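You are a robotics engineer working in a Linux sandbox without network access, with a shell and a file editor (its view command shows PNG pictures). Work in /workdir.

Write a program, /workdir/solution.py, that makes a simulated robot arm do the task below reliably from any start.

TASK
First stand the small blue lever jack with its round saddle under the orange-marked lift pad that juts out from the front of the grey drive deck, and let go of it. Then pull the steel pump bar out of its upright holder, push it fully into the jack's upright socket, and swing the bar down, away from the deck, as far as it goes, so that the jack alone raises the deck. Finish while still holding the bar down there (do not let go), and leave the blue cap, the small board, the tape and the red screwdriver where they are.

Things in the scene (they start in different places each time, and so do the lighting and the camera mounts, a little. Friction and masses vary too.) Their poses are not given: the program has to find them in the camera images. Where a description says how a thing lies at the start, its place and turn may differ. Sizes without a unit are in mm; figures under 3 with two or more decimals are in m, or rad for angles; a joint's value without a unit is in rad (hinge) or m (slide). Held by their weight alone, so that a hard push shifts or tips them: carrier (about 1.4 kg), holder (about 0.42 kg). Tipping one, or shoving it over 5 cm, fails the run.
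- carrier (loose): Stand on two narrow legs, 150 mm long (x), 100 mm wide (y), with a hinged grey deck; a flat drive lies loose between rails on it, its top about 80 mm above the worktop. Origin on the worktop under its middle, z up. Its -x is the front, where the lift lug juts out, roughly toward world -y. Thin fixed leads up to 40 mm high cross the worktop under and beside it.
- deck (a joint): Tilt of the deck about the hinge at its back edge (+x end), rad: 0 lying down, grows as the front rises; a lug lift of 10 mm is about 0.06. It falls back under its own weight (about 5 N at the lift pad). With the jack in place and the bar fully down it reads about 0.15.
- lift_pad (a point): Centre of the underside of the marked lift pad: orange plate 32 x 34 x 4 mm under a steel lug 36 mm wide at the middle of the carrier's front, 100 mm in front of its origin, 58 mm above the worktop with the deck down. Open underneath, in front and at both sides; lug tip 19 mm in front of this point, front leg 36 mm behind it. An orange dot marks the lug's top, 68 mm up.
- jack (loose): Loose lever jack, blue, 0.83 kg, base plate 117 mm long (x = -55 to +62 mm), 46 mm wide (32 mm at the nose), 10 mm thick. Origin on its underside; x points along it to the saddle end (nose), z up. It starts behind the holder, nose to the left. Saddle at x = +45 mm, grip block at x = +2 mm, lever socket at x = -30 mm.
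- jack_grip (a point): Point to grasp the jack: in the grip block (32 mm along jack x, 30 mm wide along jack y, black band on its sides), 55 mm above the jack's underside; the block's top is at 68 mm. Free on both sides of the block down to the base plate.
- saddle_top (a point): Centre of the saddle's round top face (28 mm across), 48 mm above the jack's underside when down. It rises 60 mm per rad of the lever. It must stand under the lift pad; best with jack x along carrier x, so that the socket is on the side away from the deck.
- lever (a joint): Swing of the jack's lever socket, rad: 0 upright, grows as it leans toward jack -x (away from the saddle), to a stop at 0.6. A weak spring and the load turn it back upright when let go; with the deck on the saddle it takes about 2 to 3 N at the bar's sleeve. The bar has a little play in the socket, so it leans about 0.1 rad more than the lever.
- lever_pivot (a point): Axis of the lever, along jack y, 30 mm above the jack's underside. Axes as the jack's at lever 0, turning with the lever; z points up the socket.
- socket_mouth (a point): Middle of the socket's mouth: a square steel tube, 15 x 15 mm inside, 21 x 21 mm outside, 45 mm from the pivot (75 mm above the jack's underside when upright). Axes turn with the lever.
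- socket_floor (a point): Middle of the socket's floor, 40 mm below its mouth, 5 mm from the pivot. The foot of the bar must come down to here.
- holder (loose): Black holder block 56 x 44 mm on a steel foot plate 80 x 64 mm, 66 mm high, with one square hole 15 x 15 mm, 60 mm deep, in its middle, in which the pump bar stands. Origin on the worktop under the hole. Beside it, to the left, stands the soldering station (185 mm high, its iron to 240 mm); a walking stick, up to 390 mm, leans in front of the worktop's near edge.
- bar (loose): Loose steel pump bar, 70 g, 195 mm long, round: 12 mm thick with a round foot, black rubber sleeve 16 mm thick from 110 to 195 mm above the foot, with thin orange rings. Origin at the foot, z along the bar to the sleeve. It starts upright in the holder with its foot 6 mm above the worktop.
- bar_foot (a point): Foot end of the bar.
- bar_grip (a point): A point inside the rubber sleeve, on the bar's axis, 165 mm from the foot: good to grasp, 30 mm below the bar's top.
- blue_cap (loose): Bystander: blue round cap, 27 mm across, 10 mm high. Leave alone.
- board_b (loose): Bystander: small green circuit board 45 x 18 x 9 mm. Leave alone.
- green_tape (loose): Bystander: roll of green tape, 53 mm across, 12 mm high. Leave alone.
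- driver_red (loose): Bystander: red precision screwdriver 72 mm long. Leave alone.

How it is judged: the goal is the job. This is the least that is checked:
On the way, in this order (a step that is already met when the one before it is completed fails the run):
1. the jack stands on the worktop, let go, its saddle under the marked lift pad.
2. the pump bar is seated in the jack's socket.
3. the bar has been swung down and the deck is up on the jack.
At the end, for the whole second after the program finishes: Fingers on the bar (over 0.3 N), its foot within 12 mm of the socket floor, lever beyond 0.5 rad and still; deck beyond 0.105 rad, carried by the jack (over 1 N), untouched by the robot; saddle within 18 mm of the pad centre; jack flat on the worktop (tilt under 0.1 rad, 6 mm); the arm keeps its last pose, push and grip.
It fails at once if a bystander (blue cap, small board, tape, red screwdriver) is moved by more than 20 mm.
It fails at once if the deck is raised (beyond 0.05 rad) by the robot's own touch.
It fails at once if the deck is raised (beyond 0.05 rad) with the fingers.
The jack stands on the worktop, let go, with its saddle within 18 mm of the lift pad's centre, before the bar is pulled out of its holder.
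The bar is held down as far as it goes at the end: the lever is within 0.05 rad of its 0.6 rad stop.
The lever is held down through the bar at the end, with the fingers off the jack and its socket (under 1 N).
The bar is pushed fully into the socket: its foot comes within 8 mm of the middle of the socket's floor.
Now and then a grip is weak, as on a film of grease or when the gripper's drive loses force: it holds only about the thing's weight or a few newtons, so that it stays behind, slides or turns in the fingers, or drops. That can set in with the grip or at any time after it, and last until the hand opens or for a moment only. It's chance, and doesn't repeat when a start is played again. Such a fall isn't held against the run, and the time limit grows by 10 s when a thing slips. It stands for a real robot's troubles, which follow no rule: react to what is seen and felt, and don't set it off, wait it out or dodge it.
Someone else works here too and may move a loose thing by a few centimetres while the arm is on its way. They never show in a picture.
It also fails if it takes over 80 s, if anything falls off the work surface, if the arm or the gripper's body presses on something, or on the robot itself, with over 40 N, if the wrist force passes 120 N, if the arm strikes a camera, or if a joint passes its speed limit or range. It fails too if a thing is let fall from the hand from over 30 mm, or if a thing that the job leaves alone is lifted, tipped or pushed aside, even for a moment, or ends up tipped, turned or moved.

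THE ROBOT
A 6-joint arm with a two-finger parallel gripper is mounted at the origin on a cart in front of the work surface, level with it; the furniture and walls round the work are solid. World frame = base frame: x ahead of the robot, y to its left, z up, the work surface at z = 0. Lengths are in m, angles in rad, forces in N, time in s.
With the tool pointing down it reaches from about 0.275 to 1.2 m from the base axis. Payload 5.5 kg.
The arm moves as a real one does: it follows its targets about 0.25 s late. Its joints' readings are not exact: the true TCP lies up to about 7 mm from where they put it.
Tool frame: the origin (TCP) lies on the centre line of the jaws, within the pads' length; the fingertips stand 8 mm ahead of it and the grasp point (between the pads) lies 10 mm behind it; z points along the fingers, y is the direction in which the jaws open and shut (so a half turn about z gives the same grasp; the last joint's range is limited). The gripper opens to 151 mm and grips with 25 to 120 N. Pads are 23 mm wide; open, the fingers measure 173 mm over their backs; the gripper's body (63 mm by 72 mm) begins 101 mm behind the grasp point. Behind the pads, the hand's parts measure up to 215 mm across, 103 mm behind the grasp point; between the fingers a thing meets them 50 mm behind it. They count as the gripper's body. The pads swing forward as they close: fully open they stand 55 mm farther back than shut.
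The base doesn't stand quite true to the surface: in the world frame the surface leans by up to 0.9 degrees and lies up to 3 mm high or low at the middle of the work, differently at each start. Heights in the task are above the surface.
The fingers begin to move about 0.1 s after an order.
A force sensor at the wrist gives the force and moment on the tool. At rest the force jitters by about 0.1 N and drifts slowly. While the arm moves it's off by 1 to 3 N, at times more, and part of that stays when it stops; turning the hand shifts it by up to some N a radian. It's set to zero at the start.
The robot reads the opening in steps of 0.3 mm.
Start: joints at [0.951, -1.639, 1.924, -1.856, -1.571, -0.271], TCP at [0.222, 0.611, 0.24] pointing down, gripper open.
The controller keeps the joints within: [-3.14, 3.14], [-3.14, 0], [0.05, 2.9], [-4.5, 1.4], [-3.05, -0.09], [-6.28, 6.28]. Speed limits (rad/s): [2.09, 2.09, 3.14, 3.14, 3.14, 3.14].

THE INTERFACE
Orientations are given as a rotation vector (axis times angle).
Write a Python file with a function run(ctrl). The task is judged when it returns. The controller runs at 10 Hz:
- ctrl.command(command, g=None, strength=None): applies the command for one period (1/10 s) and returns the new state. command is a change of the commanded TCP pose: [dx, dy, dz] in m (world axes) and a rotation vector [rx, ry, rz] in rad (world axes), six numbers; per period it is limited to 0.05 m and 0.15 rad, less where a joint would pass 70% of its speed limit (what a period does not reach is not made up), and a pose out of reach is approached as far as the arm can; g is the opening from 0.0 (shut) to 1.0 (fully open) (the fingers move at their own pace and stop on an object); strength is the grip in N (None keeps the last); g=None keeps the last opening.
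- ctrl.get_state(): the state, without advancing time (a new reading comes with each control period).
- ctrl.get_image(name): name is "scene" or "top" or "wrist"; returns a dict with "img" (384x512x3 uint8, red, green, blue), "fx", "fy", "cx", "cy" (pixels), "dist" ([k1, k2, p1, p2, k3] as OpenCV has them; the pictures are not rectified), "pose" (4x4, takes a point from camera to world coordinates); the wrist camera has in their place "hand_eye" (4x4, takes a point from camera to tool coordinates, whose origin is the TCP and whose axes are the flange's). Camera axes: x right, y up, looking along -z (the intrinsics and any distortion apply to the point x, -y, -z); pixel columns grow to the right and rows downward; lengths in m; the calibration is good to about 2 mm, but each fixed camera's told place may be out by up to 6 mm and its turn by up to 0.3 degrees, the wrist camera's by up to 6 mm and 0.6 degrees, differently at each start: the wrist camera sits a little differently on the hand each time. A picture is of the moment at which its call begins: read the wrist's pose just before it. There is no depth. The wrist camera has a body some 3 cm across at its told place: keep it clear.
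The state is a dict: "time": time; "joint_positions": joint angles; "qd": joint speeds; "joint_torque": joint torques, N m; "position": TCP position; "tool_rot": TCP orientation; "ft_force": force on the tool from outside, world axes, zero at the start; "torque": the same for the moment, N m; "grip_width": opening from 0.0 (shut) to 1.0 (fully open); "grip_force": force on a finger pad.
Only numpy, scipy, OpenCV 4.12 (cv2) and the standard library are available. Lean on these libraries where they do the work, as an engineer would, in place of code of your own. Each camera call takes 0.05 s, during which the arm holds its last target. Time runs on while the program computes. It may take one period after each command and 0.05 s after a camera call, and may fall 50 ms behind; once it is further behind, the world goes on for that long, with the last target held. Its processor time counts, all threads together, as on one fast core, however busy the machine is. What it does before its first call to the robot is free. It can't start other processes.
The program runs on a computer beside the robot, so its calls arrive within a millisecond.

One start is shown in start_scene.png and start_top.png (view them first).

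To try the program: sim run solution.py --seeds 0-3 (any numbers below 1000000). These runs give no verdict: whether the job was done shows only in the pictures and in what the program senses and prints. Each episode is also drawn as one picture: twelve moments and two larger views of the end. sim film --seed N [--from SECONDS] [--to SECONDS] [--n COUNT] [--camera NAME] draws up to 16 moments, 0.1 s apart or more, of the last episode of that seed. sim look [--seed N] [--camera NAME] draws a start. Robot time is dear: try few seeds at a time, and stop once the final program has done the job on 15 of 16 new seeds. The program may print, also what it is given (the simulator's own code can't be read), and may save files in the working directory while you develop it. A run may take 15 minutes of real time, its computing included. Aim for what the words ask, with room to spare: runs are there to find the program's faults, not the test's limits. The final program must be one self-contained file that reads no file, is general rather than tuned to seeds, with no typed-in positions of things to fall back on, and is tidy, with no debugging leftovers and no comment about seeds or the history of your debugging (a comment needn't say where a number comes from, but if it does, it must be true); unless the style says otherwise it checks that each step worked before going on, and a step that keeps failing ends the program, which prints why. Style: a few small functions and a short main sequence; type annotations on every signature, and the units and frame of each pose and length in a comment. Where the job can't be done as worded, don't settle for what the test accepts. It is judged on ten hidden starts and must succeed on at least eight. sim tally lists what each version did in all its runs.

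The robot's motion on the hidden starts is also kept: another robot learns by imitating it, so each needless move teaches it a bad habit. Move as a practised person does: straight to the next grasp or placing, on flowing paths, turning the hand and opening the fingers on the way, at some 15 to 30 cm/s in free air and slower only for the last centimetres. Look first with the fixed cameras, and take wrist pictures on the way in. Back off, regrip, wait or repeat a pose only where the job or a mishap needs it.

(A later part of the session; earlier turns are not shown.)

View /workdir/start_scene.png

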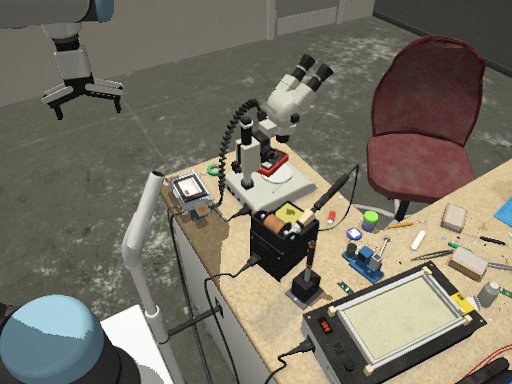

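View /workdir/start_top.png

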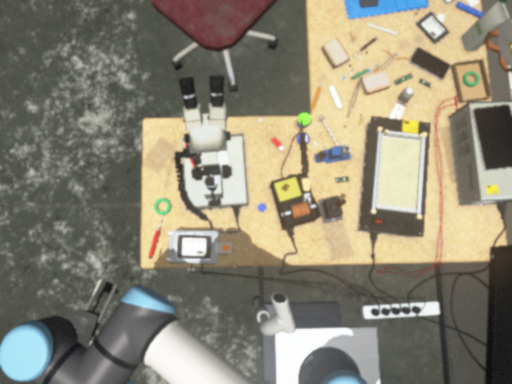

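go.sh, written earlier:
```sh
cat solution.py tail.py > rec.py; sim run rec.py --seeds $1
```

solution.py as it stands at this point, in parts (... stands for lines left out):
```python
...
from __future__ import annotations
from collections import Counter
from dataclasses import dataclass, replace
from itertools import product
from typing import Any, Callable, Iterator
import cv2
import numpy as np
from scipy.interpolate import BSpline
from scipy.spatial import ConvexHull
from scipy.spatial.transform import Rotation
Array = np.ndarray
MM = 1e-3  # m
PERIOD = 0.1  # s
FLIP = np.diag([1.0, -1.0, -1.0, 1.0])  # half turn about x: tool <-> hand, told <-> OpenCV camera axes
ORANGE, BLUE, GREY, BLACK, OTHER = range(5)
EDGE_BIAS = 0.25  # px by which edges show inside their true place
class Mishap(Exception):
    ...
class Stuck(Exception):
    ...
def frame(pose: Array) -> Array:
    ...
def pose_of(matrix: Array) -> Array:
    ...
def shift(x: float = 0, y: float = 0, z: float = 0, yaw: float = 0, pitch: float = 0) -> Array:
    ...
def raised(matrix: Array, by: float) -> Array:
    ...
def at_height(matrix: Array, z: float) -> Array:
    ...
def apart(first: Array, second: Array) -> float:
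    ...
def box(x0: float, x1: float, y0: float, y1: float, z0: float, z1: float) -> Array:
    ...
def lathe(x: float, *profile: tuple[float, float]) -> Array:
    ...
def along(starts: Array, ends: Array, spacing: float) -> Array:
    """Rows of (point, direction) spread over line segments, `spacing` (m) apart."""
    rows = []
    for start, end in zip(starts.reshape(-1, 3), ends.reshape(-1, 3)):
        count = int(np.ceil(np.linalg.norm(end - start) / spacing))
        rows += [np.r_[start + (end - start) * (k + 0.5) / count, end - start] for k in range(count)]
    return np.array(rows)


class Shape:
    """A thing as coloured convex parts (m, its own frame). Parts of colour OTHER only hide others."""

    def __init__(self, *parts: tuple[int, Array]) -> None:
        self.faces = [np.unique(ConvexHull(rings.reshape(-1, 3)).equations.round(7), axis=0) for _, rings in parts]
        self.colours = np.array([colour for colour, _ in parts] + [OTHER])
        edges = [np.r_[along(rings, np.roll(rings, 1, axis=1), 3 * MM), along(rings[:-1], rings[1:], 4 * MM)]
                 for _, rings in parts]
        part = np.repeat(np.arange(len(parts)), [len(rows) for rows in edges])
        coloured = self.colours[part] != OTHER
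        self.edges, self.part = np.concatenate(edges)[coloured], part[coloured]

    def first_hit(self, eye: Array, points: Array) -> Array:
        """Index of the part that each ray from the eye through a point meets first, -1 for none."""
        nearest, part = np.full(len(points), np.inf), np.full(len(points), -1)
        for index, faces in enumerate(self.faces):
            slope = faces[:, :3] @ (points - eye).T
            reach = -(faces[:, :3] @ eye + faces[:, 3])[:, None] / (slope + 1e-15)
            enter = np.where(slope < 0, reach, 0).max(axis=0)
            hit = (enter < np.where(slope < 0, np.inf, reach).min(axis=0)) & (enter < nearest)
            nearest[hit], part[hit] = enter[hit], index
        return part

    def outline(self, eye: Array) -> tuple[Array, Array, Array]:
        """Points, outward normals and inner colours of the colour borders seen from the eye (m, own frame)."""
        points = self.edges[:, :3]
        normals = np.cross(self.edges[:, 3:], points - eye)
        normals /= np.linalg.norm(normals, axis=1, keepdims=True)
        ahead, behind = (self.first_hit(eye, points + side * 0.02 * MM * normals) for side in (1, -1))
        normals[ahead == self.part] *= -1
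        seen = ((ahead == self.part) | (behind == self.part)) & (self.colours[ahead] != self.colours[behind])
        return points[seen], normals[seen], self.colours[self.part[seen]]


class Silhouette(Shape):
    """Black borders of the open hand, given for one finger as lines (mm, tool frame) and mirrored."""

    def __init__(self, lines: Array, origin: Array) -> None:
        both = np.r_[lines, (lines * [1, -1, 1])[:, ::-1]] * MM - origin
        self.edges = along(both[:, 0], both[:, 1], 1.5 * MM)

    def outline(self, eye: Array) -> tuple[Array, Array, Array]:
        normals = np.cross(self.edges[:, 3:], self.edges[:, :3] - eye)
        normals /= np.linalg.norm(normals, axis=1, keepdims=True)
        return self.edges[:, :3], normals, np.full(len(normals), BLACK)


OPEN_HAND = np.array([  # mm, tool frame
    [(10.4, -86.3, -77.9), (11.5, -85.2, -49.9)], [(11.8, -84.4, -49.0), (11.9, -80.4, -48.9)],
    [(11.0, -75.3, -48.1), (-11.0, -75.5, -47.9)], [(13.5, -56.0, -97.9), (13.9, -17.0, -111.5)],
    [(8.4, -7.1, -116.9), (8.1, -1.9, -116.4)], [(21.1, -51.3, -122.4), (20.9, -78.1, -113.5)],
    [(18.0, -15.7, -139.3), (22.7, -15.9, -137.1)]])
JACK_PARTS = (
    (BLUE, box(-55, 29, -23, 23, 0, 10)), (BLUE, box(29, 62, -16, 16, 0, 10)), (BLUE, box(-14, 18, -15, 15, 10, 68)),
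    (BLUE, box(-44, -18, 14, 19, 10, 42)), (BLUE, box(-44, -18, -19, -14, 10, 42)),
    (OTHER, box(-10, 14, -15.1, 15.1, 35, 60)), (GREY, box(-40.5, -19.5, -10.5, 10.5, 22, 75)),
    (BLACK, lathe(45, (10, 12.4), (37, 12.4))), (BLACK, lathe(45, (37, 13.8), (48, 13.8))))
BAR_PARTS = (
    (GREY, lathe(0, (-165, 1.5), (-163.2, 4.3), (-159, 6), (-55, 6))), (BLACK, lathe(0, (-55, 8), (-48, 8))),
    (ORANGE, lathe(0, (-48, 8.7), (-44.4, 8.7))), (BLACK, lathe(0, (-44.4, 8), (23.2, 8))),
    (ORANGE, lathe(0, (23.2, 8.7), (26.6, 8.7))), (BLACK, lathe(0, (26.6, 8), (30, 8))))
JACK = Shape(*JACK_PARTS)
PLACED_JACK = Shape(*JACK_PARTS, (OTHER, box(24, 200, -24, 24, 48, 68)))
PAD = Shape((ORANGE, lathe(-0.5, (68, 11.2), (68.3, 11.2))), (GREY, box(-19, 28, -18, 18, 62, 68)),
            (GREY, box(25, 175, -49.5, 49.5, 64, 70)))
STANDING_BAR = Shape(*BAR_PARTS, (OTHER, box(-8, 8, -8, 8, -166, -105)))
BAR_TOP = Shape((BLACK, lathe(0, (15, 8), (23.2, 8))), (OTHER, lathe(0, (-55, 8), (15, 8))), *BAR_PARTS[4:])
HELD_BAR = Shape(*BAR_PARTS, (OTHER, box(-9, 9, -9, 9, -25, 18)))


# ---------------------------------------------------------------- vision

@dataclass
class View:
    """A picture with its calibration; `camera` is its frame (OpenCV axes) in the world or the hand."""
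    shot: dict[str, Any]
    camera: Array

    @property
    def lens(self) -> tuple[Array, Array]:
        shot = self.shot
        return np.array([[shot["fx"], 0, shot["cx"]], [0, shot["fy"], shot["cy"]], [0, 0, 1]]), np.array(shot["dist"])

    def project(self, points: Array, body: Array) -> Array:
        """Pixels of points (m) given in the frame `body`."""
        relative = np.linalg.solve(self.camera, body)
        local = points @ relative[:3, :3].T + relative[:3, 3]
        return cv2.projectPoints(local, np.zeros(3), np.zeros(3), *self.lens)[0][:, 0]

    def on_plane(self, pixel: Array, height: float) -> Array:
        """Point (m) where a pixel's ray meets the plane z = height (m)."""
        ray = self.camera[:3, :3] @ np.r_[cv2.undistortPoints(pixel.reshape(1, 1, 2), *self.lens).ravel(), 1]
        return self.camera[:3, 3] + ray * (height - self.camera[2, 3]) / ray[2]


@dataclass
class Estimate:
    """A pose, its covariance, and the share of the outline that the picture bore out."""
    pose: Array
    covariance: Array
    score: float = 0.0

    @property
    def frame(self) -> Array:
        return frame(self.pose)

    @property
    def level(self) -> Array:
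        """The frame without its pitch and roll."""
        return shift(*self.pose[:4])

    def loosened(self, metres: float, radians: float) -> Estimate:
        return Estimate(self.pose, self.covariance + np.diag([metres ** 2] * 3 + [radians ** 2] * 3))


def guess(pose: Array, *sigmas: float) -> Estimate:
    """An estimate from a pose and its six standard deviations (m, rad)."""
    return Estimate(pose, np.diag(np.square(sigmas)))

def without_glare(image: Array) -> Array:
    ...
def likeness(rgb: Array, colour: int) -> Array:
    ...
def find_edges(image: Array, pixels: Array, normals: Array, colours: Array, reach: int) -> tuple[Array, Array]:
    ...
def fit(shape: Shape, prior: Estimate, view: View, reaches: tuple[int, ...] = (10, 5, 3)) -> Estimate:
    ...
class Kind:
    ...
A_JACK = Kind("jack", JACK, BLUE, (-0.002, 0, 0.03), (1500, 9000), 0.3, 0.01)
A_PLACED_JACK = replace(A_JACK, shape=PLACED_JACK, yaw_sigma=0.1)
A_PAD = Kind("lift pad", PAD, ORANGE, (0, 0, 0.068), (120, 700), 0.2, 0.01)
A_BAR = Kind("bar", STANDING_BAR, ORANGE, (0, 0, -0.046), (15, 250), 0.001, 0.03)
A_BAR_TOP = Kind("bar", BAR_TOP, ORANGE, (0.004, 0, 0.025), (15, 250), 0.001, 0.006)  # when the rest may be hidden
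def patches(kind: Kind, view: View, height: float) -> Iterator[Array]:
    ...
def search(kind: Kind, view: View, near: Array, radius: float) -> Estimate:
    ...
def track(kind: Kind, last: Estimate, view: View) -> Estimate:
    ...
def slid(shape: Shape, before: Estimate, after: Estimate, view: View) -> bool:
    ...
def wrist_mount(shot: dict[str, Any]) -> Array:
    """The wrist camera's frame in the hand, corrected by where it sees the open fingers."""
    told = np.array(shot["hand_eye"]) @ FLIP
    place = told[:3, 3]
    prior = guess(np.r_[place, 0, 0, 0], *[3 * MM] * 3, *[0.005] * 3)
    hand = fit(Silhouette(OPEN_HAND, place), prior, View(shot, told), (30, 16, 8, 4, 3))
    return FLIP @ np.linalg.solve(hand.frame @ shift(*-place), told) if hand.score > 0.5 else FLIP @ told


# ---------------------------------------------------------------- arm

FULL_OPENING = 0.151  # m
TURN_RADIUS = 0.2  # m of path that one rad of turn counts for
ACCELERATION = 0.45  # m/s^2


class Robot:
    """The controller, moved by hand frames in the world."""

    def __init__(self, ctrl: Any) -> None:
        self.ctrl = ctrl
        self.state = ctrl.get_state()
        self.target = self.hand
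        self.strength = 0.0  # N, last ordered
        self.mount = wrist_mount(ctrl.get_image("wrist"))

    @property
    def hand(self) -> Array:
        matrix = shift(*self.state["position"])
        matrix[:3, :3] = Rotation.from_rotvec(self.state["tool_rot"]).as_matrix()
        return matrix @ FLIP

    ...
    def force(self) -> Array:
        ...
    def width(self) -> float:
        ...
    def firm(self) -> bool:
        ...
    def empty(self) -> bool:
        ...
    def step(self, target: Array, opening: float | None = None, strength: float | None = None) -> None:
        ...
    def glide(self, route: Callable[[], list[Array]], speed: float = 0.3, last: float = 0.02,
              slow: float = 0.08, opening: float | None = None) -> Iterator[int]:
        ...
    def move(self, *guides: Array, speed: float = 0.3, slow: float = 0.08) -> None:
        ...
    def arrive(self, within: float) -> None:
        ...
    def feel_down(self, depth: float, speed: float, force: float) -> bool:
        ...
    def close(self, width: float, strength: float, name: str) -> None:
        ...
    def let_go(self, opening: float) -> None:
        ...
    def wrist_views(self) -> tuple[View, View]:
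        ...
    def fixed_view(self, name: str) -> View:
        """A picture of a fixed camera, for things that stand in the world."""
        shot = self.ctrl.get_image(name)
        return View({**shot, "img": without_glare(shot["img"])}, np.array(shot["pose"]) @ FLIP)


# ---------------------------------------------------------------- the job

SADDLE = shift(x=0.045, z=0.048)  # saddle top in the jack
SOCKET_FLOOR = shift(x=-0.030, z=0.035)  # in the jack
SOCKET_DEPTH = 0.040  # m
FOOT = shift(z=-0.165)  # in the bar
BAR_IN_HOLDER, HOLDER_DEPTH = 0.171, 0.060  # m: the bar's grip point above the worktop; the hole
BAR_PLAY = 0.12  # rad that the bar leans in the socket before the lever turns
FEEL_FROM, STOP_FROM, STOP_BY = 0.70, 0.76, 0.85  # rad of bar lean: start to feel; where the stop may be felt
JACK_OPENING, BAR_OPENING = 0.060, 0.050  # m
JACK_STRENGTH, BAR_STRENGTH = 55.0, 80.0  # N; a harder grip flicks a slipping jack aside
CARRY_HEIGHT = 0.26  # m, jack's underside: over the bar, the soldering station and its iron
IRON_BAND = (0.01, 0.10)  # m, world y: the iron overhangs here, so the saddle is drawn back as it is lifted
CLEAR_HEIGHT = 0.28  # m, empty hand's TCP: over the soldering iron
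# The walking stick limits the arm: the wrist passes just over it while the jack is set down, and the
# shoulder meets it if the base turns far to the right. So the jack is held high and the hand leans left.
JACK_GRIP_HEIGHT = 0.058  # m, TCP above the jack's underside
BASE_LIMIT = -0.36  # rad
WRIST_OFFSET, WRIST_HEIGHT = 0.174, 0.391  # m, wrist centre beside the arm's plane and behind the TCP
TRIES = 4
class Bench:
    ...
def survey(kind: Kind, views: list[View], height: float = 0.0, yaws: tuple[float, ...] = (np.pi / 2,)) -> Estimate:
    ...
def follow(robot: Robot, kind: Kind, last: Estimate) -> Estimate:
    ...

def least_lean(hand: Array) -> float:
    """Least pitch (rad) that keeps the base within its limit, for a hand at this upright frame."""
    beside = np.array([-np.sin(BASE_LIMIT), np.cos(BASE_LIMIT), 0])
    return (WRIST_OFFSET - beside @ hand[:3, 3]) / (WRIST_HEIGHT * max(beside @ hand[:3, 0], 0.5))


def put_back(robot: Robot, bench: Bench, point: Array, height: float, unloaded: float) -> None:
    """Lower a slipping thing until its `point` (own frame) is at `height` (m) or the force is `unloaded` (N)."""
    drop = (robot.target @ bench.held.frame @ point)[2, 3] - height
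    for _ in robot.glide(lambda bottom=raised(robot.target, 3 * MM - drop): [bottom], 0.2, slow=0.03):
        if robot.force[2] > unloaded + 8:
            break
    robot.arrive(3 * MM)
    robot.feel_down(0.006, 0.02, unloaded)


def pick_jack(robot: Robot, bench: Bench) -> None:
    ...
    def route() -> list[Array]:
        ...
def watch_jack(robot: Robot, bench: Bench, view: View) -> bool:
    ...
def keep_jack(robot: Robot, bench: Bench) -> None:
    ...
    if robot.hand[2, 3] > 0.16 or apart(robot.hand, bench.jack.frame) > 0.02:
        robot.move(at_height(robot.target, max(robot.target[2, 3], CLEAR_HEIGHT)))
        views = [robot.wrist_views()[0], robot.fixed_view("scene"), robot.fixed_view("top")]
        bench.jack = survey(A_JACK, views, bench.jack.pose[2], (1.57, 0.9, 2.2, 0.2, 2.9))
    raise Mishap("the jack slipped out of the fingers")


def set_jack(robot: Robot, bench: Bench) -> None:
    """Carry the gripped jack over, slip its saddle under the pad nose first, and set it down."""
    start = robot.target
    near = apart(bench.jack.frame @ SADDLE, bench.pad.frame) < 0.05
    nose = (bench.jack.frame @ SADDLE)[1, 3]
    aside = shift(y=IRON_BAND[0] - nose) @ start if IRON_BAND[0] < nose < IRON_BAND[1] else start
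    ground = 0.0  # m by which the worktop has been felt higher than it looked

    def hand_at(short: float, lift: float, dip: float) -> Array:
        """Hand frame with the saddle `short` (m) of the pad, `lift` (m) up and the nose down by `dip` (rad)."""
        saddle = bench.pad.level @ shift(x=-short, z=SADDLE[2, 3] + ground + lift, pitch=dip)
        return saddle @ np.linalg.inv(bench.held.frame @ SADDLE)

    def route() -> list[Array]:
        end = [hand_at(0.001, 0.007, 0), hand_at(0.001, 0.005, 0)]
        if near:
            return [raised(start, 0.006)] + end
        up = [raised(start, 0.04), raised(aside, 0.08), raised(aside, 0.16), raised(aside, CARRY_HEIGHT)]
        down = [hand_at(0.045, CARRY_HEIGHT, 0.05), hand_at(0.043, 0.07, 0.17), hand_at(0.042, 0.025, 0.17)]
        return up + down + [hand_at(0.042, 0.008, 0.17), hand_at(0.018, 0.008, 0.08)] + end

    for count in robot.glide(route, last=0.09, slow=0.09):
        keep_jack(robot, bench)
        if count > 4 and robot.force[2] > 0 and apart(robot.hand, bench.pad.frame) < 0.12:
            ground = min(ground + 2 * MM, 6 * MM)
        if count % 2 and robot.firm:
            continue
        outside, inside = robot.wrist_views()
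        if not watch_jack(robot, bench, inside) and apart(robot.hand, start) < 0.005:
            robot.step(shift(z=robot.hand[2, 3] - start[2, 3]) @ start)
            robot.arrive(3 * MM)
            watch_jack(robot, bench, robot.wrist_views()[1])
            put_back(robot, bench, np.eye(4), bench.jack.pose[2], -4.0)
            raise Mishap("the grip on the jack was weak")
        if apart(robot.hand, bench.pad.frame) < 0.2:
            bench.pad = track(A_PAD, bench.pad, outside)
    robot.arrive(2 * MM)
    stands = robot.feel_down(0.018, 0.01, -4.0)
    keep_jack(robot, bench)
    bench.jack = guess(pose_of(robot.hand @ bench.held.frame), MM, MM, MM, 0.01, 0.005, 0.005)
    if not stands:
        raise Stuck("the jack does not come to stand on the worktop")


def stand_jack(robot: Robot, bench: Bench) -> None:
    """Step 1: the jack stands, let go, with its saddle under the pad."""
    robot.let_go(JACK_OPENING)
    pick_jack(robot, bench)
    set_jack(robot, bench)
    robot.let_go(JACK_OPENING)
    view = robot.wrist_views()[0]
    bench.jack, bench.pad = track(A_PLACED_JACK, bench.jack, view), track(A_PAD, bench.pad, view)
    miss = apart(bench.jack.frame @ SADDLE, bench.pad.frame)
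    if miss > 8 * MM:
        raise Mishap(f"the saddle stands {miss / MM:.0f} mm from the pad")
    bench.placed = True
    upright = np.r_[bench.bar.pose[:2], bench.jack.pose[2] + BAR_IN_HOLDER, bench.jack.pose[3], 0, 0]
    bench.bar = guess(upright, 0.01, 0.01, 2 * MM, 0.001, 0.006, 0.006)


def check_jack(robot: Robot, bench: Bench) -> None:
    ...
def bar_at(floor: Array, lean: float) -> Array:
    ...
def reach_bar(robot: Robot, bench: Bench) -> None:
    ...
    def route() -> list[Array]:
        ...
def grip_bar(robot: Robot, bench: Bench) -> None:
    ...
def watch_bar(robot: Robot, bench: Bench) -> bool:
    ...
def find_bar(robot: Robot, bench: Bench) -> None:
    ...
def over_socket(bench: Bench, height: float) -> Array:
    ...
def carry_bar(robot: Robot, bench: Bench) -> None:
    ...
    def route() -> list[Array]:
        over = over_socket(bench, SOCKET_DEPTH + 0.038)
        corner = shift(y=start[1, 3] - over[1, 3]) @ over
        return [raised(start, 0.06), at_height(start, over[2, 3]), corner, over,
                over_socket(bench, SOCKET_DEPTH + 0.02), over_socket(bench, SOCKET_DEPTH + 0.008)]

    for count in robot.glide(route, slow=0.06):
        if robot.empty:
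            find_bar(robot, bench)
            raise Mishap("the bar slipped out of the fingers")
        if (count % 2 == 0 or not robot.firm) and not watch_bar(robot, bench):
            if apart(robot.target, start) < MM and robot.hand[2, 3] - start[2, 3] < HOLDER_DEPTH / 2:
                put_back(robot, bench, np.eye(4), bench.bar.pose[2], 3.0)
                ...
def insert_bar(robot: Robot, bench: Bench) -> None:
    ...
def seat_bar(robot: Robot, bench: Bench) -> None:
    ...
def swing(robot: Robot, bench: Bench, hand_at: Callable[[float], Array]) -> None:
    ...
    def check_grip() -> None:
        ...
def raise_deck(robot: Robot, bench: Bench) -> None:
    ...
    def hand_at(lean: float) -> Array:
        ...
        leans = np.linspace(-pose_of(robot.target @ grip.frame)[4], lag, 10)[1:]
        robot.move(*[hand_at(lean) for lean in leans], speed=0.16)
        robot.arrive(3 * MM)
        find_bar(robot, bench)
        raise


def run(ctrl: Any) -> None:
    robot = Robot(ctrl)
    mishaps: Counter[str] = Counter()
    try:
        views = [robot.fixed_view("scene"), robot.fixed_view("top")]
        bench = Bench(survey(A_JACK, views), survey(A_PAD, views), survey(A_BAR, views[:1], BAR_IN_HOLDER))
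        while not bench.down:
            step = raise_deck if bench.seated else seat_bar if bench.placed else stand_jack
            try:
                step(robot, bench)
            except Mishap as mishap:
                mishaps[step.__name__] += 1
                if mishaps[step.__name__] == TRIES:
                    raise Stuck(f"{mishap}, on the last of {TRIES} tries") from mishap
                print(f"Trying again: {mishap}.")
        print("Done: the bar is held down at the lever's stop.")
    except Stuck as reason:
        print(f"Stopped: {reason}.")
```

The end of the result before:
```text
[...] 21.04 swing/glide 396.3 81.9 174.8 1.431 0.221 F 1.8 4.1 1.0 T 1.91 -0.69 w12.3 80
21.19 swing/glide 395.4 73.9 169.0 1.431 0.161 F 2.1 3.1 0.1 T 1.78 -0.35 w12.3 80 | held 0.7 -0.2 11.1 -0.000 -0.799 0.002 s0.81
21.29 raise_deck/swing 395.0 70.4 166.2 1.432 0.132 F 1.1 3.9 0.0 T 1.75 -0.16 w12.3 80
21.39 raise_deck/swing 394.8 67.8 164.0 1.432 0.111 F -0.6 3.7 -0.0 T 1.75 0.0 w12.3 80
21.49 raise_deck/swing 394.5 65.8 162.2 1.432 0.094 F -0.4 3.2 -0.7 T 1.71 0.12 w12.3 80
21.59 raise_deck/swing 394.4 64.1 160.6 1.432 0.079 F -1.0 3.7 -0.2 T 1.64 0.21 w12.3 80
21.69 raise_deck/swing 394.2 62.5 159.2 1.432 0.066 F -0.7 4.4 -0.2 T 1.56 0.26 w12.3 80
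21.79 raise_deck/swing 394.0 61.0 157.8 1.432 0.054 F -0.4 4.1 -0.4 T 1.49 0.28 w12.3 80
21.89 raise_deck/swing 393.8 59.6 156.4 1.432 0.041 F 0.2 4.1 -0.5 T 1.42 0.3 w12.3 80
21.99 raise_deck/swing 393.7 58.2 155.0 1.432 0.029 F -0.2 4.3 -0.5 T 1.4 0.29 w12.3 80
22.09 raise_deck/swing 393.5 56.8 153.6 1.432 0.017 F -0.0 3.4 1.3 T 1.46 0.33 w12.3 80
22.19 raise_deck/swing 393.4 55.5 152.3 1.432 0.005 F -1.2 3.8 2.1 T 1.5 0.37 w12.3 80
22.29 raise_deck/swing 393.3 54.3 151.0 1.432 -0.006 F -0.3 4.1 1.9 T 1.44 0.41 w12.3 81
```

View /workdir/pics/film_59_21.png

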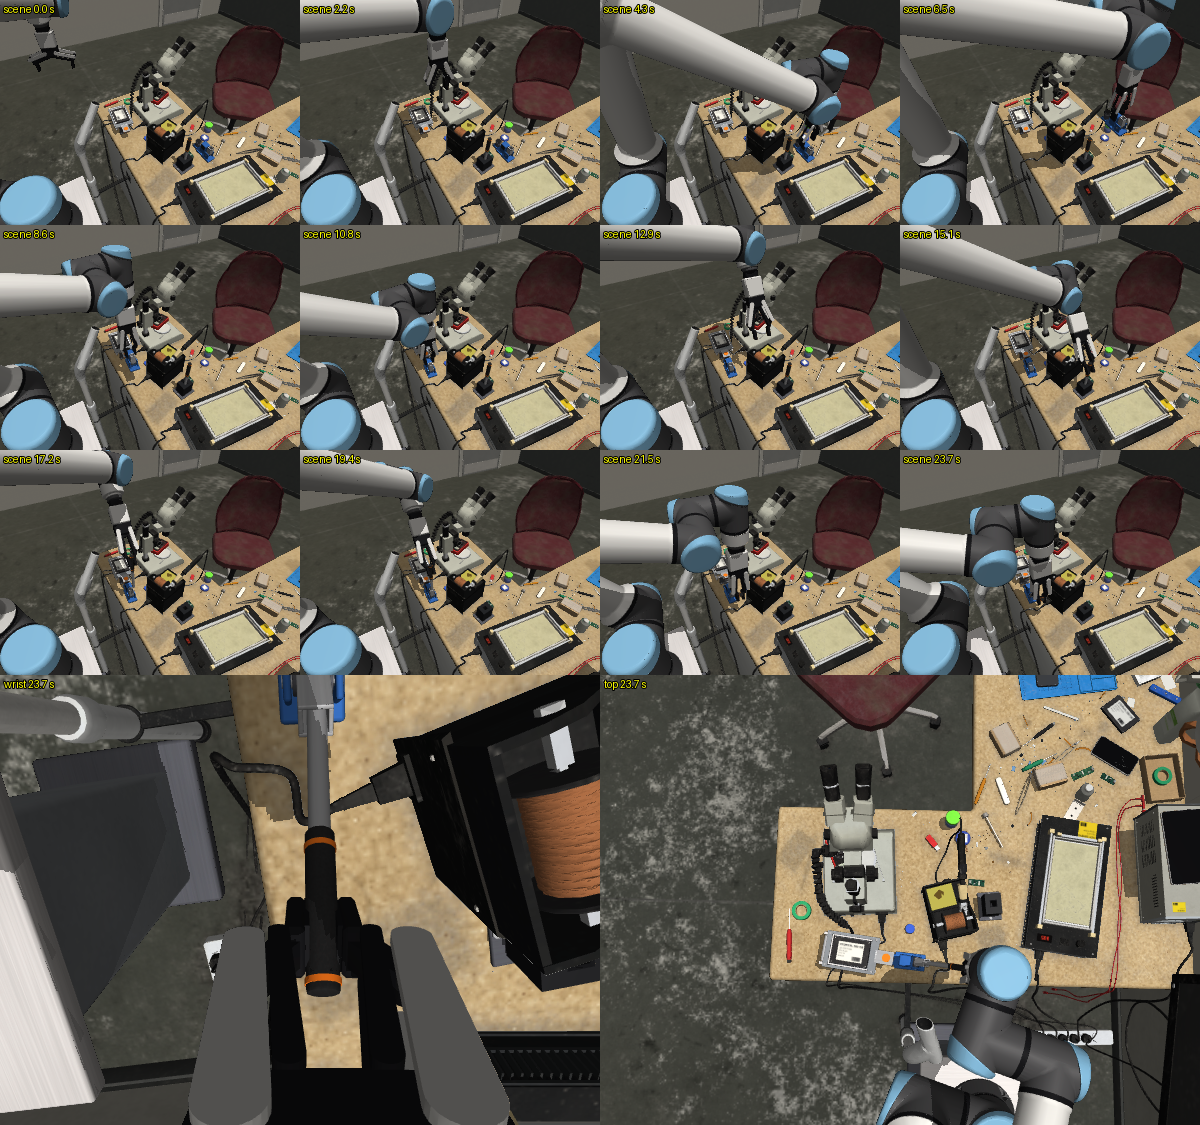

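```bash
cd /workdir && python3 - <<'E'
s=open('solution.py').read()
def rep(a,b,n=1):
    global s
    assert s.count(a)==n,(a,s.count(a))
    s=s.replace(a,b)
a=s.index("def set_jack(");b=s.index("def stand_jack(")
s=s[:a]+'''def jack_route(bench: Bench, start: Array, ground: float) -> list[Array]:
    """Hand frames that take the held jack from `start` to just over its place, saddle first and tail high.

    `ground` (m) is how much higher the worktop has been felt there than it looked.
    """
    def hand_at(short: float, lift: float, dip: float) -> Array:
        """Hand frame with the saddle `short` (m) of the pad, `lift` (m) up and the nose down by `dip` (rad)."""
        goal = bench.pad.level @ shift(x=-short, z=SADDLE[2, 3] + ground + lift, pitch=dip)
        return goal @ np.linalg.inv(bench.held.frame @ SADDLE)

    saddle = bench.jack.frame @ SADDLE
    end = [hand_at(0.001, 0.007, 0), hand_at(0.001, 0.005, 0)]
    if apart(saddle, bench.pad.frame) < 0.05:
        return [raised(start, 0.006)] + end
    down = [hand_at(0.043, 0.07, 0.17), hand_at(0.042, 0.025, 0.17), hand_at(0.042, 0.008, 0.17),
            hand_at(0.018, 0.008, 0.08)]
    if apart(saddle, bench.pad.frame) < 0.12:
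        return [raised(start, 0.06)] + down + end
    aside = shift(y=IRON_BAND[0] - saddle[1, 3]) @ start if IRON_BAND[0] < saddle[1, 3] < IRON_BAND[1] else start
    up = [raised(start, 0.04), raised(aside, 0.08), raised(aside, 0.16), raised(aside, CARRY_HEIGHT)]
    return up + [hand_at(0.045, CARRY_HEIGHT, 0.05)] + down + end


def set_jack(robot: Robot, bench: Bench) -> None:
    """Carry the gripped jack over, slip its saddle under the pad, and set it down."""
    start, ground = robot.target, 0.0
    for count in robot.glide(lambda: jack_route(bench, start, ground), last=0.09, slow=0.09):
        keep_jack(robot, bench)
        if count > 4 and robot.force[2] > 0 and apart(robot.hand, bench.pad.frame) < 0.12:
            ground = min(ground + 2 * MM, 6 * MM)
        if count % 2 and robot.firm:
            continue
        outside, inside = robot.wrist_views()
        if not watch_jack(robot, bench, inside) and apart(robot.hand, start) < 0.005:
            robot.step(at_height(start, robot.hand[2, 3]))
            robot.arrive(3 * MM)
            watch_jack(robot, bench, robot.wrist_views()[1])
            put_back(robot, bench, bench.jack.pose[2], JACK_STANDS)
            raise Mishap("the grip on the jack was weak")
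        if apart(robot.hand, bench.pad.frame) < 0.2:
            bench.pad = track(A_PAD, bench.pad, outside)
    robot.arrive(2 * MM)
    stands = robot.feel_down(0.018, 0.01, JACK_STANDS)
    keep_jack(robot, bench)
    if not stands:
        raise Stuck("the jack does not come to stand on the worktop")
    bench.jack = guess(pose_of(robot.hand @ bench.held.frame), MM, MM, MM, 0.01, 0.005, 0.005)


'''+s[b:]
rep('''def put_back(robot: Robot, bench: Bench, point: Array, height: float, unloaded: float) -> None:
    """Lower a slipping thing until its `point` (own frame) is at `height` (m) or the force is `unloaded` (N)."""
    drop = (robot.target @ bench.held.frame @ point)[2, 3] - height
    for _ in robot.glide(lambda bottom=raised(robot.target, 3 * MM - drop): [bottom], 0.2, slow=0.03):
''','''def put_back(robot: Robot, bench: Bench, height: float, unloaded: float) -> None:
    """Lower a slipping thing until its origin is at `height` (m, world) or the upward force is `unloaded` (N)."""
    bottom = raised(robot.target, height + 3 * MM - (robot.target @ bench.held.frame)[2, 3])
    for _ in robot.glide(lambda: [bottom], 0.2, last=0.008, slow=0.03):
''')
rep("put_back(robot, bench, np.eye(4), bench.bar.pose[2], 3.0)","put_back(robot, bench, bench.bar.pose[2], 3.0)")
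rep("CARRY_HEIGHT = 0.26","JACK_STANDS = -4.0  # N, upward force on the hand once the worktop takes half the jack's weight\nCARRY_HEIGHT = 0.26")
rep('''    def outline(self, eye: Array) -> tuple[Array, Array, Array]:
        normals = np.cross''','''    def outline(self, eye: Array) -> tuple[Array, Array, Array]:
        """Points, outward normals and colours of the lines, seen from the eye (m, own frame)."""
        normals = np.cross''')
rep('''    def lens(self) -> tuple[Array, Array]:
''','''    def lens(self) -> tuple[Array, Array]:
        """Camera matrix (px) and distortion, as OpenCV takes them."""
''')
rep('''    def frame(self) -> Array:
        return''','''    def frame(self) -> Array:
        """The pose as a 4x4 frame."""
        return''')
rep('''radians: float) -> Estimate:
''','''radians: float) -> Estimate:
        """The same pose, less sure by these standard deviations of place (m) and turn (rad)."""
''')
rep('''    def hand(self) -> Array:
''','''    def hand(self) -> Array:
        """The hand's frame in the world, as the joints give it."""
''')
rep("        self.target = self.hand\n","        self.target = self.hand  # last ordered hand frame, world\n")
rep('''        self.mount = wrist_mount(ctrl.get_image("wrist"))''','''        self.mount = wrist_mount(ctrl.get_image("wrist"))  # wrist camera's frame in the hand''')
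rep("# saddle top in the jack","# m, saddle top in the jack's frame")
rep("z=0.035)  # in the jack","z=0.035)  # m, in the jack's frame")
rep("z=-0.165)  # in the bar","z=-0.165)  # m, in the bar's frame")
rep('''def run(ctrl: Any) -> None:
''','''def run(ctrl: Any) -> None:
    """Find the things, then take the three steps in turn, repeating one that meets with a mishap."""
''')
rep("JACK = Shape(*JACK_PARTS)\nPLACED_JACK = Shape(*JACK_PARTS, (OTHER, box(24, 200, -24, 24, 48, 68)))","JACK = Shape(*JACK_PARTS)\nPLACED_JACK = Shape(*JACK_PARTS, (OTHER, box(24, 200, -24, 24, 48, 68)))  # the lug hides the saddle")
rep("JACK_PARTS = (\n","JACK_PARTS = (  # mm, each thing in its own frame\n")
open('solution.py','w').write(s)
E
awk 'length>120{print FILENAME": "FNR}' solution.py; python3 -m pyflakes solution.py 2>&1 | head; sh go.sh 34 "('swing',11,18)" | tee out.txt; python3 summ.py; sed -n '/the job$/,$p' solution.py
```

```text
seed 34: ran (28.32 s, 0.33 s of it while the program computed)
  peaks (forces smoothed over 0.04 s; joint_speed as a share of its limit): {'wrist_N': 19.47, 'joint_speed': 0.33}
  printed:
    Trying again: the bar slipped in the fingers.
    Done: the bar is held down at the lever's stop.
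    log 95232
seed 34 drawn, picture: /workdir/pics/film_60_34.png
1 run
95232 q1min -0.337 jack mv8 z-0.1 s0.70 pad mv7 z-1.4 s0.86 | setF 20 z0.8 | miss 0.7 floor 2.2 F13 lat1.5 held -0.687 s0.86 | lean 0.785 F[-2.  -2.7  2.5]
# ---------------------------------------------------------------- the job

SADDLE = shift(x=0.045, z=0.048)  # m, saddle top in the jack's frame
SOCKET_FLOOR = shift(x=-0.030, z=0.035)  # m, in the jack's frame
SOCKET_DEPTH = 0.040  # m
FOOT = shift(z=-0.165)  # m, in the bar's frame
BAR_IN_HOLDER, HOLDER_DEPTH = 0.171, 0.060  # m: the bar's grip point above the worktop; the hole
BAR_PLAY = 0.12  # rad that the bar leans in the socket before the lever turns
FEEL_FROM, STOP_FROM, STOP_BY = 0.70, 0.76, 0.85  # rad of bar lean: start to feel; where the stop may be felt
JACK_OPENING, BAR_OPENING = 0.060, 0.050  # m
JACK_STRENGTH, BAR_STRENGTH = 55.0, 80.0  # N; a harder grip flicks a slipping jack aside
JACK_STANDS = -4.0  # N, upward force on the hand once the worktop takes half the jack's weight
CARRY_HEIGHT = 0.26  # m, jack's underside: over the bar, the soldering station and its iron
IRON_BAND = (0.01, 0.10)  # m, world y: the iron overhangs here, so the saddle is drawn back as it is lifted
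CLEAR_HEIGHT = 0.28  # m, empty hand's TCP: over the soldering iron
# The walking stick limits the arm: the wrist passes just over it while the jack is set down, and the
# shoulder meets it if the base turns far to the right. So the jack is held high and the hand leans left.
JACK_GRIP_HEIGHT = 0.058  # m, TCP above the jack's underside
BASE_LIMIT = -0.36  # rad
WRIST_OFFSET, WRIST_HEIGHT = 0.174, 0.391  # m, wrist centre beside the arm's plane and behind the TCP
TRIES = 4


@dataclass
class Bench:
    """Latest estimates of the things in the world, and how far the job has come."""
    jack: Estimate
    pad: Estimate
    bar: Estimate
    held: Estimate | None = None  # the gripped thing, in the hand frame
    placed: bool = False  # the jack stands under the pad
    seated: bool = False  # the bar is in the socket
    down: bool = False  # the bar is held down


def survey(kind: Kind, views: list[View], height: float = 0.0, yaws: tuple[float, ...] = (np.pi / 2,)) -> Estimate:
    """Find a thing anywhere on the worktop ahead, with its origin at `height` (m) and about one of `yaws` (rad)."""
    best = guess(np.zeros(6), *[1.0] * 6)
    for view, yaw in product(views, yaws):
        if best.score < 0.6:
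            found = search(kind, view, np.array([0.55, 0.1, height, yaw, 0, 0]), 0.35)
            best = max(best, found, key=lambda estimate: estimate.score)
    if best.score < 0.3:
        raise Stuck(f"the {kind.name} is not to be seen standing on the worktop")
    return guess(np.r_[best.pose[:4], 0, 0], 0.01, 0.01, 0.005, kind.yaw_sigma / 4, 0.01, 0.01)


def follow(robot: Robot, kind: Kind, last: Estimate) -> Estimate:
    """Update a standing thing from a wrist picture, if the hand is near enough to see it."""
    return track(kind, last, robot.wrist_views()[0]) if apart(robot.hand, last.frame) < 0.15 else last


def least_lean(hand: Array) -> float:
    """Least pitch (rad) that keeps the base within its limit, for a hand at this upright frame."""
    beside = np.array([-np.sin(BASE_LIMIT), np.cos(BASE_LIMIT), 0])
    return (WRIST_OFFSET - beside @ hand[:3, 3]) / (WRIST_HEIGHT * max(beside @ hand[:3, 0], 0.5))


def put_back(robot: Robot, bench: Bench, height: float, unloaded: float) -> None:
    """Lower a slipping thing until its origin is at `height` (m, world) or the upward force is `unloaded` (N)."""
    bottom = raised(robot.target, height + 3 * MM - (robot.target @ bench.held.frame)[2, 3])
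    for _ in robot.glide(lambda: [bottom], 0.2, last=0.008, slow=0.03):
        if robot.force[2] > unloaded + 8:
            break
    robot.arrive(3 * MM)
    robot.feel_down(0.006, 0.02, unloaded)


def pick_jack(robot: Robot, bench: Bench) -> None:
    """Reach for the jack, following it with the wrist camera, and grip it."""
    bench.jack = follow(robot, A_JACK, bench.jack)
    start = robot.target
    distance = apart(start, bench.jack.frame)

    def route() -> list[Array]:
        grasp = bench.jack.level @ shift(z=JACK_GRIP_HEIGHT)
        grasp = grasp @ shift(pitch=np.clip(least_lean(grasp), 0, 0.3))
        if distance > 0.06:
            return [at_height(start, CLEAR_HEIGHT), at_height(grasp, CLEAR_HEIGHT + 0.01), raised(grasp, 0.10), grasp]
        if distance > 0.008:
            return [at_height(start, max(start[2, 3], 0.11)), raised(grasp, 0.05), grasp]
        return [grasp]

    for count in robot.glide(route, opening=JACK_OPENING):
        if count % 2:
            bench.jack = follow(robot, A_JACK, bench.jack)
    robot.arrive(6 * MM)
    robot.close(0.030, JACK_STRENGTH, "jack")
    in_hand = pose_of(np.linalg.solve(robot.hand, bench.jack.frame))
    bench.held = fit(JACK, guess(in_hand, 2 * MM, 3 * MM, MM, 0.03, 0.005, 0.01), robot.wrist_views()[1])


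def watch_jack(robot: Robot, bench: Bench, view: View) -> bool:
    """Update the held jack from a wrist picture (hand frame) and tell whether its grip is sound."""
    steady = fit(JACK, bench.held, view, (3,))
    priors = [bench.held.loosened(4 * MM, 0.02)]
    if steady.score < 0.22:  # it may have turned between the pads, or slid far
        for turn, drop in ((-0.25, 0), (-0.12, 0), (0.12, 0), (0.25, 0), (0, 0.012)):
            pose = pose_of(shift(z=0.01 - drop, pitch=turn) @ shift(z=-0.01) @ bench.held.frame)
            priors.append(guess(pose, 5 * MM, MM, 4 * MM, 0.01, 0.08, 0.01))
    seen = max((fit(JACK, prior, view, (12, 6, 3)) for prior in priors), key=lambda estimate: estimate.score)
    if seen.score > steady.score + 0.15 and slid(JACK, bench.held, seen, view):
        bench.held = seen
        return False
    return robot.firm


def keep_jack(robot: Robot, bench: Bench) -> None:
    """Check that the jack is still in the hand; if not, find where it has stayed behind or fallen."""
    if not robot.empty:
        return
    robot.step(raised(robot.target, max(0.0, robot.hand[2, 3] - robot.target[2, 3])), JACK_OPENING)
    robot.let_go(JACK_OPENING)
    bench.jack = bench.jack.loosened(3 * MM, 0.02)
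    if robot.hand[2, 3] > 0.16 or apart(robot.hand, bench.jack.frame) > 0.02:
        robot.move(at_height(robot.target, max(robot.target[2, 3], CLEAR_HEIGHT)))
        views = [robot.wrist_views()[0], robot.fixed_view("scene"), robot.fixed_view("top")]
        bench.jack = survey(A_JACK, views, bench.jack.pose[2], (1.57, 0.9, 2.2, 0.2, 2.9))
    raise Mishap("the jack slipped out of the fingers")


def jack_route(bench: Bench, start: Array, ground: float) -> list[Array]:
    """Hand frames that take the held jack from `start` to just over its place, saddle first and tail high.

    `ground` (m) is how much higher the worktop has been felt there than it looked.
    """
    def hand_at(short: float, lift: float, dip: float) -> Array:
        """Hand frame with the saddle `short` (m) of the pad, `lift` (m) up and the nose down by `dip` (rad)."""
        goal = bench.pad.level @ shift(x=-short, z=SADDLE[2, 3] + ground + lift, pitch=dip)
        return goal @ np.linalg.inv(bench.held.frame @ SADDLE)

    saddle = bench.jack.frame @ SADDLE
    end = [hand_at(0.001, 0.007, 0), hand_at(0.001, 0.005, 0)]
    if apart(saddle, bench.pad.frame) < 0.05:
        return [raised(start, 0.006)] + end
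    down = [hand_at(0.043, 0.07, 0.17), hand_at(0.042, 0.025, 0.17), hand_at(0.042, 0.008, 0.17),
            hand_at(0.018, 0.008, 0.08)]
    if apart(saddle, bench.pad.frame) < 0.12:
        return [raised(start, 0.06)] + down + end
    aside = shift(y=IRON_BAND[0] - saddle[1, 3]) @ start if IRON_BAND[0] < saddle[1, 3] < IRON_BAND[1] else start
    up = [raised(start, 0.04), raised(aside, 0.08), raised(aside, 0.16), raised(aside, CARRY_HEIGHT)]
    return up + [hand_at(0.045, CARRY_HEIGHT, 0.05)] + down + end


def set_jack(robot: Robot, bench: Bench) -> None:
    """Carry the gripped jack over, slip its saddle under the pad, and set it down."""
    start, ground = robot.target, 0.0
    for count in robot.glide(lambda: jack_route(bench, start, ground), last=0.09, slow=0.09):
        keep_jack(robot, bench)
        if count > 4 and robot.force[2] > 0 and apart(robot.hand, bench.pad.frame) < 0.12:
            ground = min(ground + 2 * MM, 6 * MM)
        if count % 2 and robot.firm:
            continue
        outside, inside = robot.wrist_views()
        if not watch_jack(robot, bench, inside) and apart(robot.hand, start) < 0.005:
            robot.step(at_height(start, robot.hand[2, 3]))
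            robot.arrive(3 * MM)
            watch_jack(robot, bench, robot.wrist_views()[1])
            put_back(robot, bench, bench.jack.pose[2], JACK_STANDS)
            raise Mishap("the grip on the jack was weak")
        if apart(robot.hand, bench.pad.frame) < 0.2:
            bench.pad = track(A_PAD, bench.pad, outside)
    robot.arrive(2 * MM)
    stands = robot.feel_down(0.018, 0.01, JACK_STANDS)
    keep_jack(robot, bench)
    if not stands:
        raise Stuck("the jack does not come to stand on the worktop")
    bench.jack = guess(pose_of(robot.hand @ bench.held.frame), MM, MM, MM, 0.01, 0.005, 0.005)


def stand_jack(robot: Robot, bench: Bench) -> None:
    """Step 1: the jack stands, let go, with its saddle under the pad."""
    robot.let_go(JACK_OPENING)
    pick_jack(robot, bench)
    set_jack(robot, bench)
    robot.let_go(JACK_OPENING)
    view = robot.wrist_views()[0]
    bench.jack, bench.pad = track(A_PLACED_JACK, bench.jack, view), track(A_PAD, bench.pad, view)
    miss = apart(bench.jack.frame @ SADDLE, bench.pad.frame)
    if miss > 8 * MM:
        raise Mishap(f"the saddle stands {miss / MM:.0f} mm from the pad")
    bench.placed = True
    upright = np.r_[bench.bar.pose[:2], bench.jack.pose[2] + BAR_IN_HOLDER, bench.jack.pose[3], 0, 0]
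    bench.bar = guess(upright, 0.01, 0.01, 2 * MM, 0.001, 0.006, 0.006)


def check_jack(robot: Robot, bench: Bench) -> None:
    """See in the scene picture that nobody has moved the placed jack or the carrier."""
    view = robot.fixed_view("scene")
    jack, pad = search(A_PLACED_JACK, view, bench.jack.pose, 0.06), search(A_PAD, view, bench.pad.pose, 0.06)
    if min(jack.score, pad.score) > 0.5 and apart(jack.frame @ SADDLE, pad.frame) > 0.018:
        bench.jack, bench.pad, bench.placed = jack.loosened(0.01, 0.01), pad.loosened(0.01, 0.01), False
        raise Mishap("the saddle is no longer under the pad")


def bar_at(floor: Array, lean: float) -> Array:
    """Frame of the seated bar leaning by `lean` (rad): it takes up its play first, then turns the lever.

    `floor` is the upright socket's floor; the lever's axis lies 5 mm below it and the foot stays 2 mm off it.
    """
    play = min(lean, BAR_PLAY)
    foot = floor @ shift(z=-0.005, pitch=play - lean) @ shift(z=0.029, pitch=-play) @ shift(z=-0.022)
    return foot @ np.linalg.inv(FOOT)


def reach_bar(robot: Robot, bench: Bench) -> None:
    """Put the open fingers round the standing bar, with the hand leaning so that the whole swing is in reach."""
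    start, floor = robot.target, bench.jack.level @ SOCKET_FLOOR
    lean = max(0.6, STOP_BY + least_lean(shift(*bar_at(floor, STOP_BY)[:3, 3], bench.jack.pose[3])) - 0.02)

    def route() -> list[Array]:
        bar = bench.bar.level
        if bench.seated:  # it leans as its play allows, and the jaws will centre it sideways
            bar = floor @ shift(pitch=np.linalg.solve(floor, bar)[0, 3] / -FOOT[2, 3]) @ np.linalg.inv(FOOT)
        grasp = bar @ shift(pitch=lean) @ shift(z=-0.010)
        if start[2, 3] < 0.1:
            return [raised(start, 0.08), at_height(start, CLEAR_HEIGHT) @ shift(pitch=0.15),
                    grasp @ shift(z=0.13), grasp @ shift(z=0.05), grasp]
        if abs(np.linalg.solve(grasp, start)[1, 3]) > 0.012:
            return [start @ shift(z=0.08), grasp @ shift(z=0.08), grasp]
        return [grasp]

    kind = A_BAR if bench.seated else A_BAR_TOP
    bench.bar = follow(robot, kind, bench.bar)
    for count in robot.glide(route, opening=BAR_OPENING):
        if count % 2:
            bench.bar = follow(robot, kind, bench.bar)


def grip_bar(robot: Robot, bench: Bench) -> None:
    """Close on the bar and see how it lies in the hand."""
    robot.arrive(4 * MM)
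    robot.close(0.016, BAR_STRENGTH, "bar")
    in_hand = pose_of(np.linalg.solve(robot.hand, bench.bar.frame)) * [1, 0, 1, 0, 1, 0]
    bench.held = fit(HELD_BAR, guess(in_hand, MM, 0.5 * MM, MM, 0.001, 0.01, 0.01), robot.wrist_views()[1])


def watch_bar(robot: Robot, bench: Bench) -> bool:
    """Update the held bar from a wrist picture and tell whether its grip is sound."""
    view = robot.wrist_views()[1]
    steady = fit(HELD_BAR, bench.held.loosened(0.1 * MM, 0.001), view, (5, 3))
    loose = fit(HELD_BAR, guess(bench.held.pose, 5 * MM, 0.5 * MM, 5 * MM, 0.001, 0.05, 0.005), view, (30, 15, 6, 3))
    if loose.score > steady.score - 0.02 and slid(HELD_BAR, bench.held, loose, view):
        bench.held = loose
        return False
    bench.held = steady
    return robot.firm


def find_bar(robot: Robot, bench: Bench) -> None:
    """Open the hand and find the bar that has left it, standing in the socket or the holder."""
    robot.let_go(BAR_OPENING)
    bench.held = None
    in_socket = pose_of(bar_at(bench.jack.level @ SOCKET_FLOOR, 0))
    for view in (robot.wrist_views()[0], robot.fixed_view("scene")):
        for kind, pose, seated in ((A_BAR, in_socket, True), (A_BAR_TOP, bench.bar.pose, False)):
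            seen = search(kind, view, pose, 0.04)
            if seen.score > 0.4 and seated >= bench.seated:
                bench.bar, bench.seated = seen.loosened(3 * MM, 0), seated
                return
    raise Stuck("the bar has fallen and stands neither in the holder nor in the socket")


def over_socket(bench: Bench, height: float) -> Array:
    """Hand frame with the held bar upright and its foot `height` (m) above the socket's floor."""
    return bench.jack.level @ SOCKET_FLOOR @ shift(z=height) @ np.linalg.inv(bench.held.frame @ FOOT)


def carry_bar(robot: Robot, bench: Bench) -> None:
    """Pull the gripped bar out of its holder and take it round the soldering station to the socket's mouth."""
    start = robot.target

    def route() -> list[Array]:
        over = over_socket(bench, SOCKET_DEPTH + 0.038)
        corner = shift(y=start[1, 3] - over[1, 3]) @ over
        return [raised(start, 0.06), at_height(start, over[2, 3]), corner, over,
                over_socket(bench, SOCKET_DEPTH + 0.02), over_socket(bench, SOCKET_DEPTH + 0.008)]

    for count in robot.glide(route, slow=0.06):
        if robot.empty:
            find_bar(robot, bench)
            raise Mishap("the bar slipped out of the fingers")
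        if (count % 2 == 0 or not robot.firm) and not watch_bar(robot, bench):
            if apart(robot.target, start) < MM and robot.hand[2, 3] - start[2, 3] < HOLDER_DEPTH / 2:
                put_back(robot, bench, bench.bar.pose[2], 3.0)
                raise Mishap("the grip on the bar was weak")


def insert_bar(robot: Robot, bench: Bench) -> None:
    """Push the bar down from the socket's mouth to its floor; aim again if it lands on the rim."""
    for _ in range(TRIES):
        robot.arrive(4 * MM)
        contact = robot.force[2] + 4.0  # N
        landed = robot.feel_down(0.014, 0.03, contact + 4) or robot.feel_down(0.027, 0.07, contact + 4)
        if not landed:
            robot.arrive(5 * MM)
            landed = robot.feel_down(0.015, 0.012, contact)
        if robot.empty:
            return find_bar(robot, bench)
        sound = watch_bar(robot, bench)
        if (landed or not sound) and abs(robot.hand[2, 3] - over_socket(bench, 0)[2, 3] - 2 * MM) < 6 * MM:
            bench.seated = True
            return None if sound else find_bar(robot, bench)
        above = at_height(robot.target, over_socket(bench, SOCKET_DEPTH + 0.03)[2, 3])
        robot.move(raised(above, -0.015), above, shift(x=-0.02, y=0.05) @ above)  # brings the jack into view
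        robot.arrive(5 * MM)
        bench.jack = track(A_PLACED_JACK, bench.jack.loosened(4 * MM, 0.01), robot.wrist_views()[0])
        robot.move(over_socket(bench, SOCKET_DEPTH + 0.03), over_socket(bench, SOCKET_DEPTH + 0.008), slow=0.06)
    raise Stuck("the bar does not go into the socket")


def seat_bar(robot: Robot, bench: Bench) -> None:
    """Step 2: the bar is taken from its holder and seated in the socket."""
    robot.let_go(BAR_OPENING)
    reach_bar(robot, bench)
    check_jack(robot, bench)
    grip_bar(robot, bench)
    carry_bar(robot, bench)
    insert_bar(robot, bench)


def swing(robot: Robot, bench: Bench, hand_at: Callable[[float], Array]) -> None:
    """Swing the seated bar down until the lever's stop pushes back; `hand_at` gives the hand frame for a lean (rad)."""
    grip = bench.held

    def check_grip() -> None:
        if robot.empty or not watch_bar(robot, bench) or abs(bench.held.pose[4] - grip.pose[4]) > 0.03:
            raise Mishap("the bar slipped in the fingers")

    for count in robot.glide(lambda: [hand_at(lean) for lean in np.linspace(0.06, FEEL_FROM, 12)], 0.16, last=0.0):
        if count % 3 == 0 or not robot.firm:
            check_grip()
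    lifting, forces, moments = [], [], []  # N, upward on the hand, before the stop and all along; Nm, about jack -y
    for lean in np.arange(FEEL_FROM, STOP_BY + 0.02, 0.012) + 0.012:
        robot.step(hand_at(lean))
        reached = -pose_of(robot.hand @ grip.frame)[4]
        forces.append(robot.force[2])
        moments.append(-bench.jack.level[:3, 1] @ robot.state["torque"])
        if reached < STOP_FROM:
            lifting.append(forces[-1])
        elif moments[-1] > min(moments[-4:]) + 0.2 or np.mean(forces[-2:]) > np.median(lifting[-5:]) + 1.5:
            robot.step(hand_at(reached + 0.01))
            return check_grip()
        if not robot.firm or robot.state["joint_positions"][0] < BASE_LIMIT - 0.02:
            break
    check_grip()
    raise Mishap("the lever's stop was not felt")


def raise_deck(robot: Robot, bench: Bench) -> None:
    """Step 3: the bar is held down against the lever's stop. After a mishap it is left upright in the socket."""
    if bench.held is None:
        reach_bar(robot, bench)
        grip_bar(robot, bench)
    grip = bench.held
    floor = shift(*(robot.hand @ grip.frame @ FOOT)[:3, 3], bench.jack.pose[3])

    def hand_at(lean: float) -> Array:
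        return bar_at(floor, lean) @ np.linalg.inv(grip.frame)

    try:
        swing(robot, bench, hand_at)
        bench.down = True
    except Mishap:
        lag = max(0.0, bench.held.pose[4] - grip.pose[4])  # rad by which the bar stayed behind the hand
        if robot.empty:
            robot.let_go(BAR_OPENING)
        leans = np.linspace(-pose_of(robot.target @ grip.frame)[4], lag, 10)[1:]
        robot.move(*[hand_at(lean) for lean in leans], speed=0.16)
        robot.arrive(3 * MM)
        find_bar(robot, bench)
        raise


def run(ctrl: Any) -> None:
    """Find the things, then take the three steps in turn, repeating one that meets with a mishap."""
    robot = Robot(ctrl)
    mishaps: Counter[str] = Counter()
    try:
        views = [robot.fixed_view("scene"), robot.fixed_view("top")]
        bench = Bench(survey(A_JACK, views), survey(A_PAD, views), survey(A_BAR, views[:1], BAR_IN_HOLDER))
        while not bench.down:
            step = raise_deck if bench.seated else seat_bar if bench.placed else stand_jack
            try:
                step(robot, bench)
            except Mishap as mishap:
                mishaps[step.__name__] += 1
                if mishaps[step.__name__] == TRIES:
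                    raise Stuck(f"{mishap}, on the last of {TRIES} tries") from mishap
                print(f"Trying again: {mishap}.")
        print("Done: the bar is held down at the lever's stop.")
    except Stuck as reason:
        print(f"Stopped: {reason}.")
```

```bash
cd /workdir && sed -i 's/^BASE_LIMIT = -0.36  # rad$/BASE_LIMIT = -0.36  # rad, first joint/' solution.py && sim run solution.py --seeds 100-103 | tee fin1.txt
```

```text
seed 100: ran (23.89 s, 0.24 s of it while the program computed)
  peaks (forces smoothed over 0.04 s; joint_speed as a share of its limit): {'wrist_N': 17.82, 'joint_speed': 0.31}
  printed:
    Done: the bar is held down at the lever's stop.
seed 101: ran (24.27 s, 0.23 s of it while the program computed)
  peaks (forces smoothed over 0.04 s; joint_speed as a share of its limit): {'wrist_N': 17.45, 'joint_speed': 0.31}
  printed:
    Done: the bar is held down at the lever's stop.
seed 102: ran (23.72 s, 0.23 s of it while the program computed)
  peaks (forces smoothed over 0.04 s; joint_speed as a share of its limit): {'wrist_N': 20.46, 'joint_speed': 0.29}; upsets: ['jack was moved 26 mm at 3.4 s']
  printed:
    Done: the bar is held down at the lever's stop.
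seed 103: ran (23.45 s, 0.35 s of it while the program computed)
  peaks (forces smoothed over 0.04 s; joint_speed as a share of its limit): {'wrist_N': 18.86, 'joint_speed': 0.33}; upsets: ['jack was moved 18 mm at 3.3 s']
  printed:
    Done: the bar is held down at the lever's stop.
seed 100 drawn, picture: /workdir/pics/film_64_100.png
seed 101 drawn, picture: /workdir/pics/film_64_101.png
seed 102 drawn, picture: /workdir/pics/film_64_102.png
seed 103 drawn, picture: /workdir/pics/film_64_103.png
4 run
```

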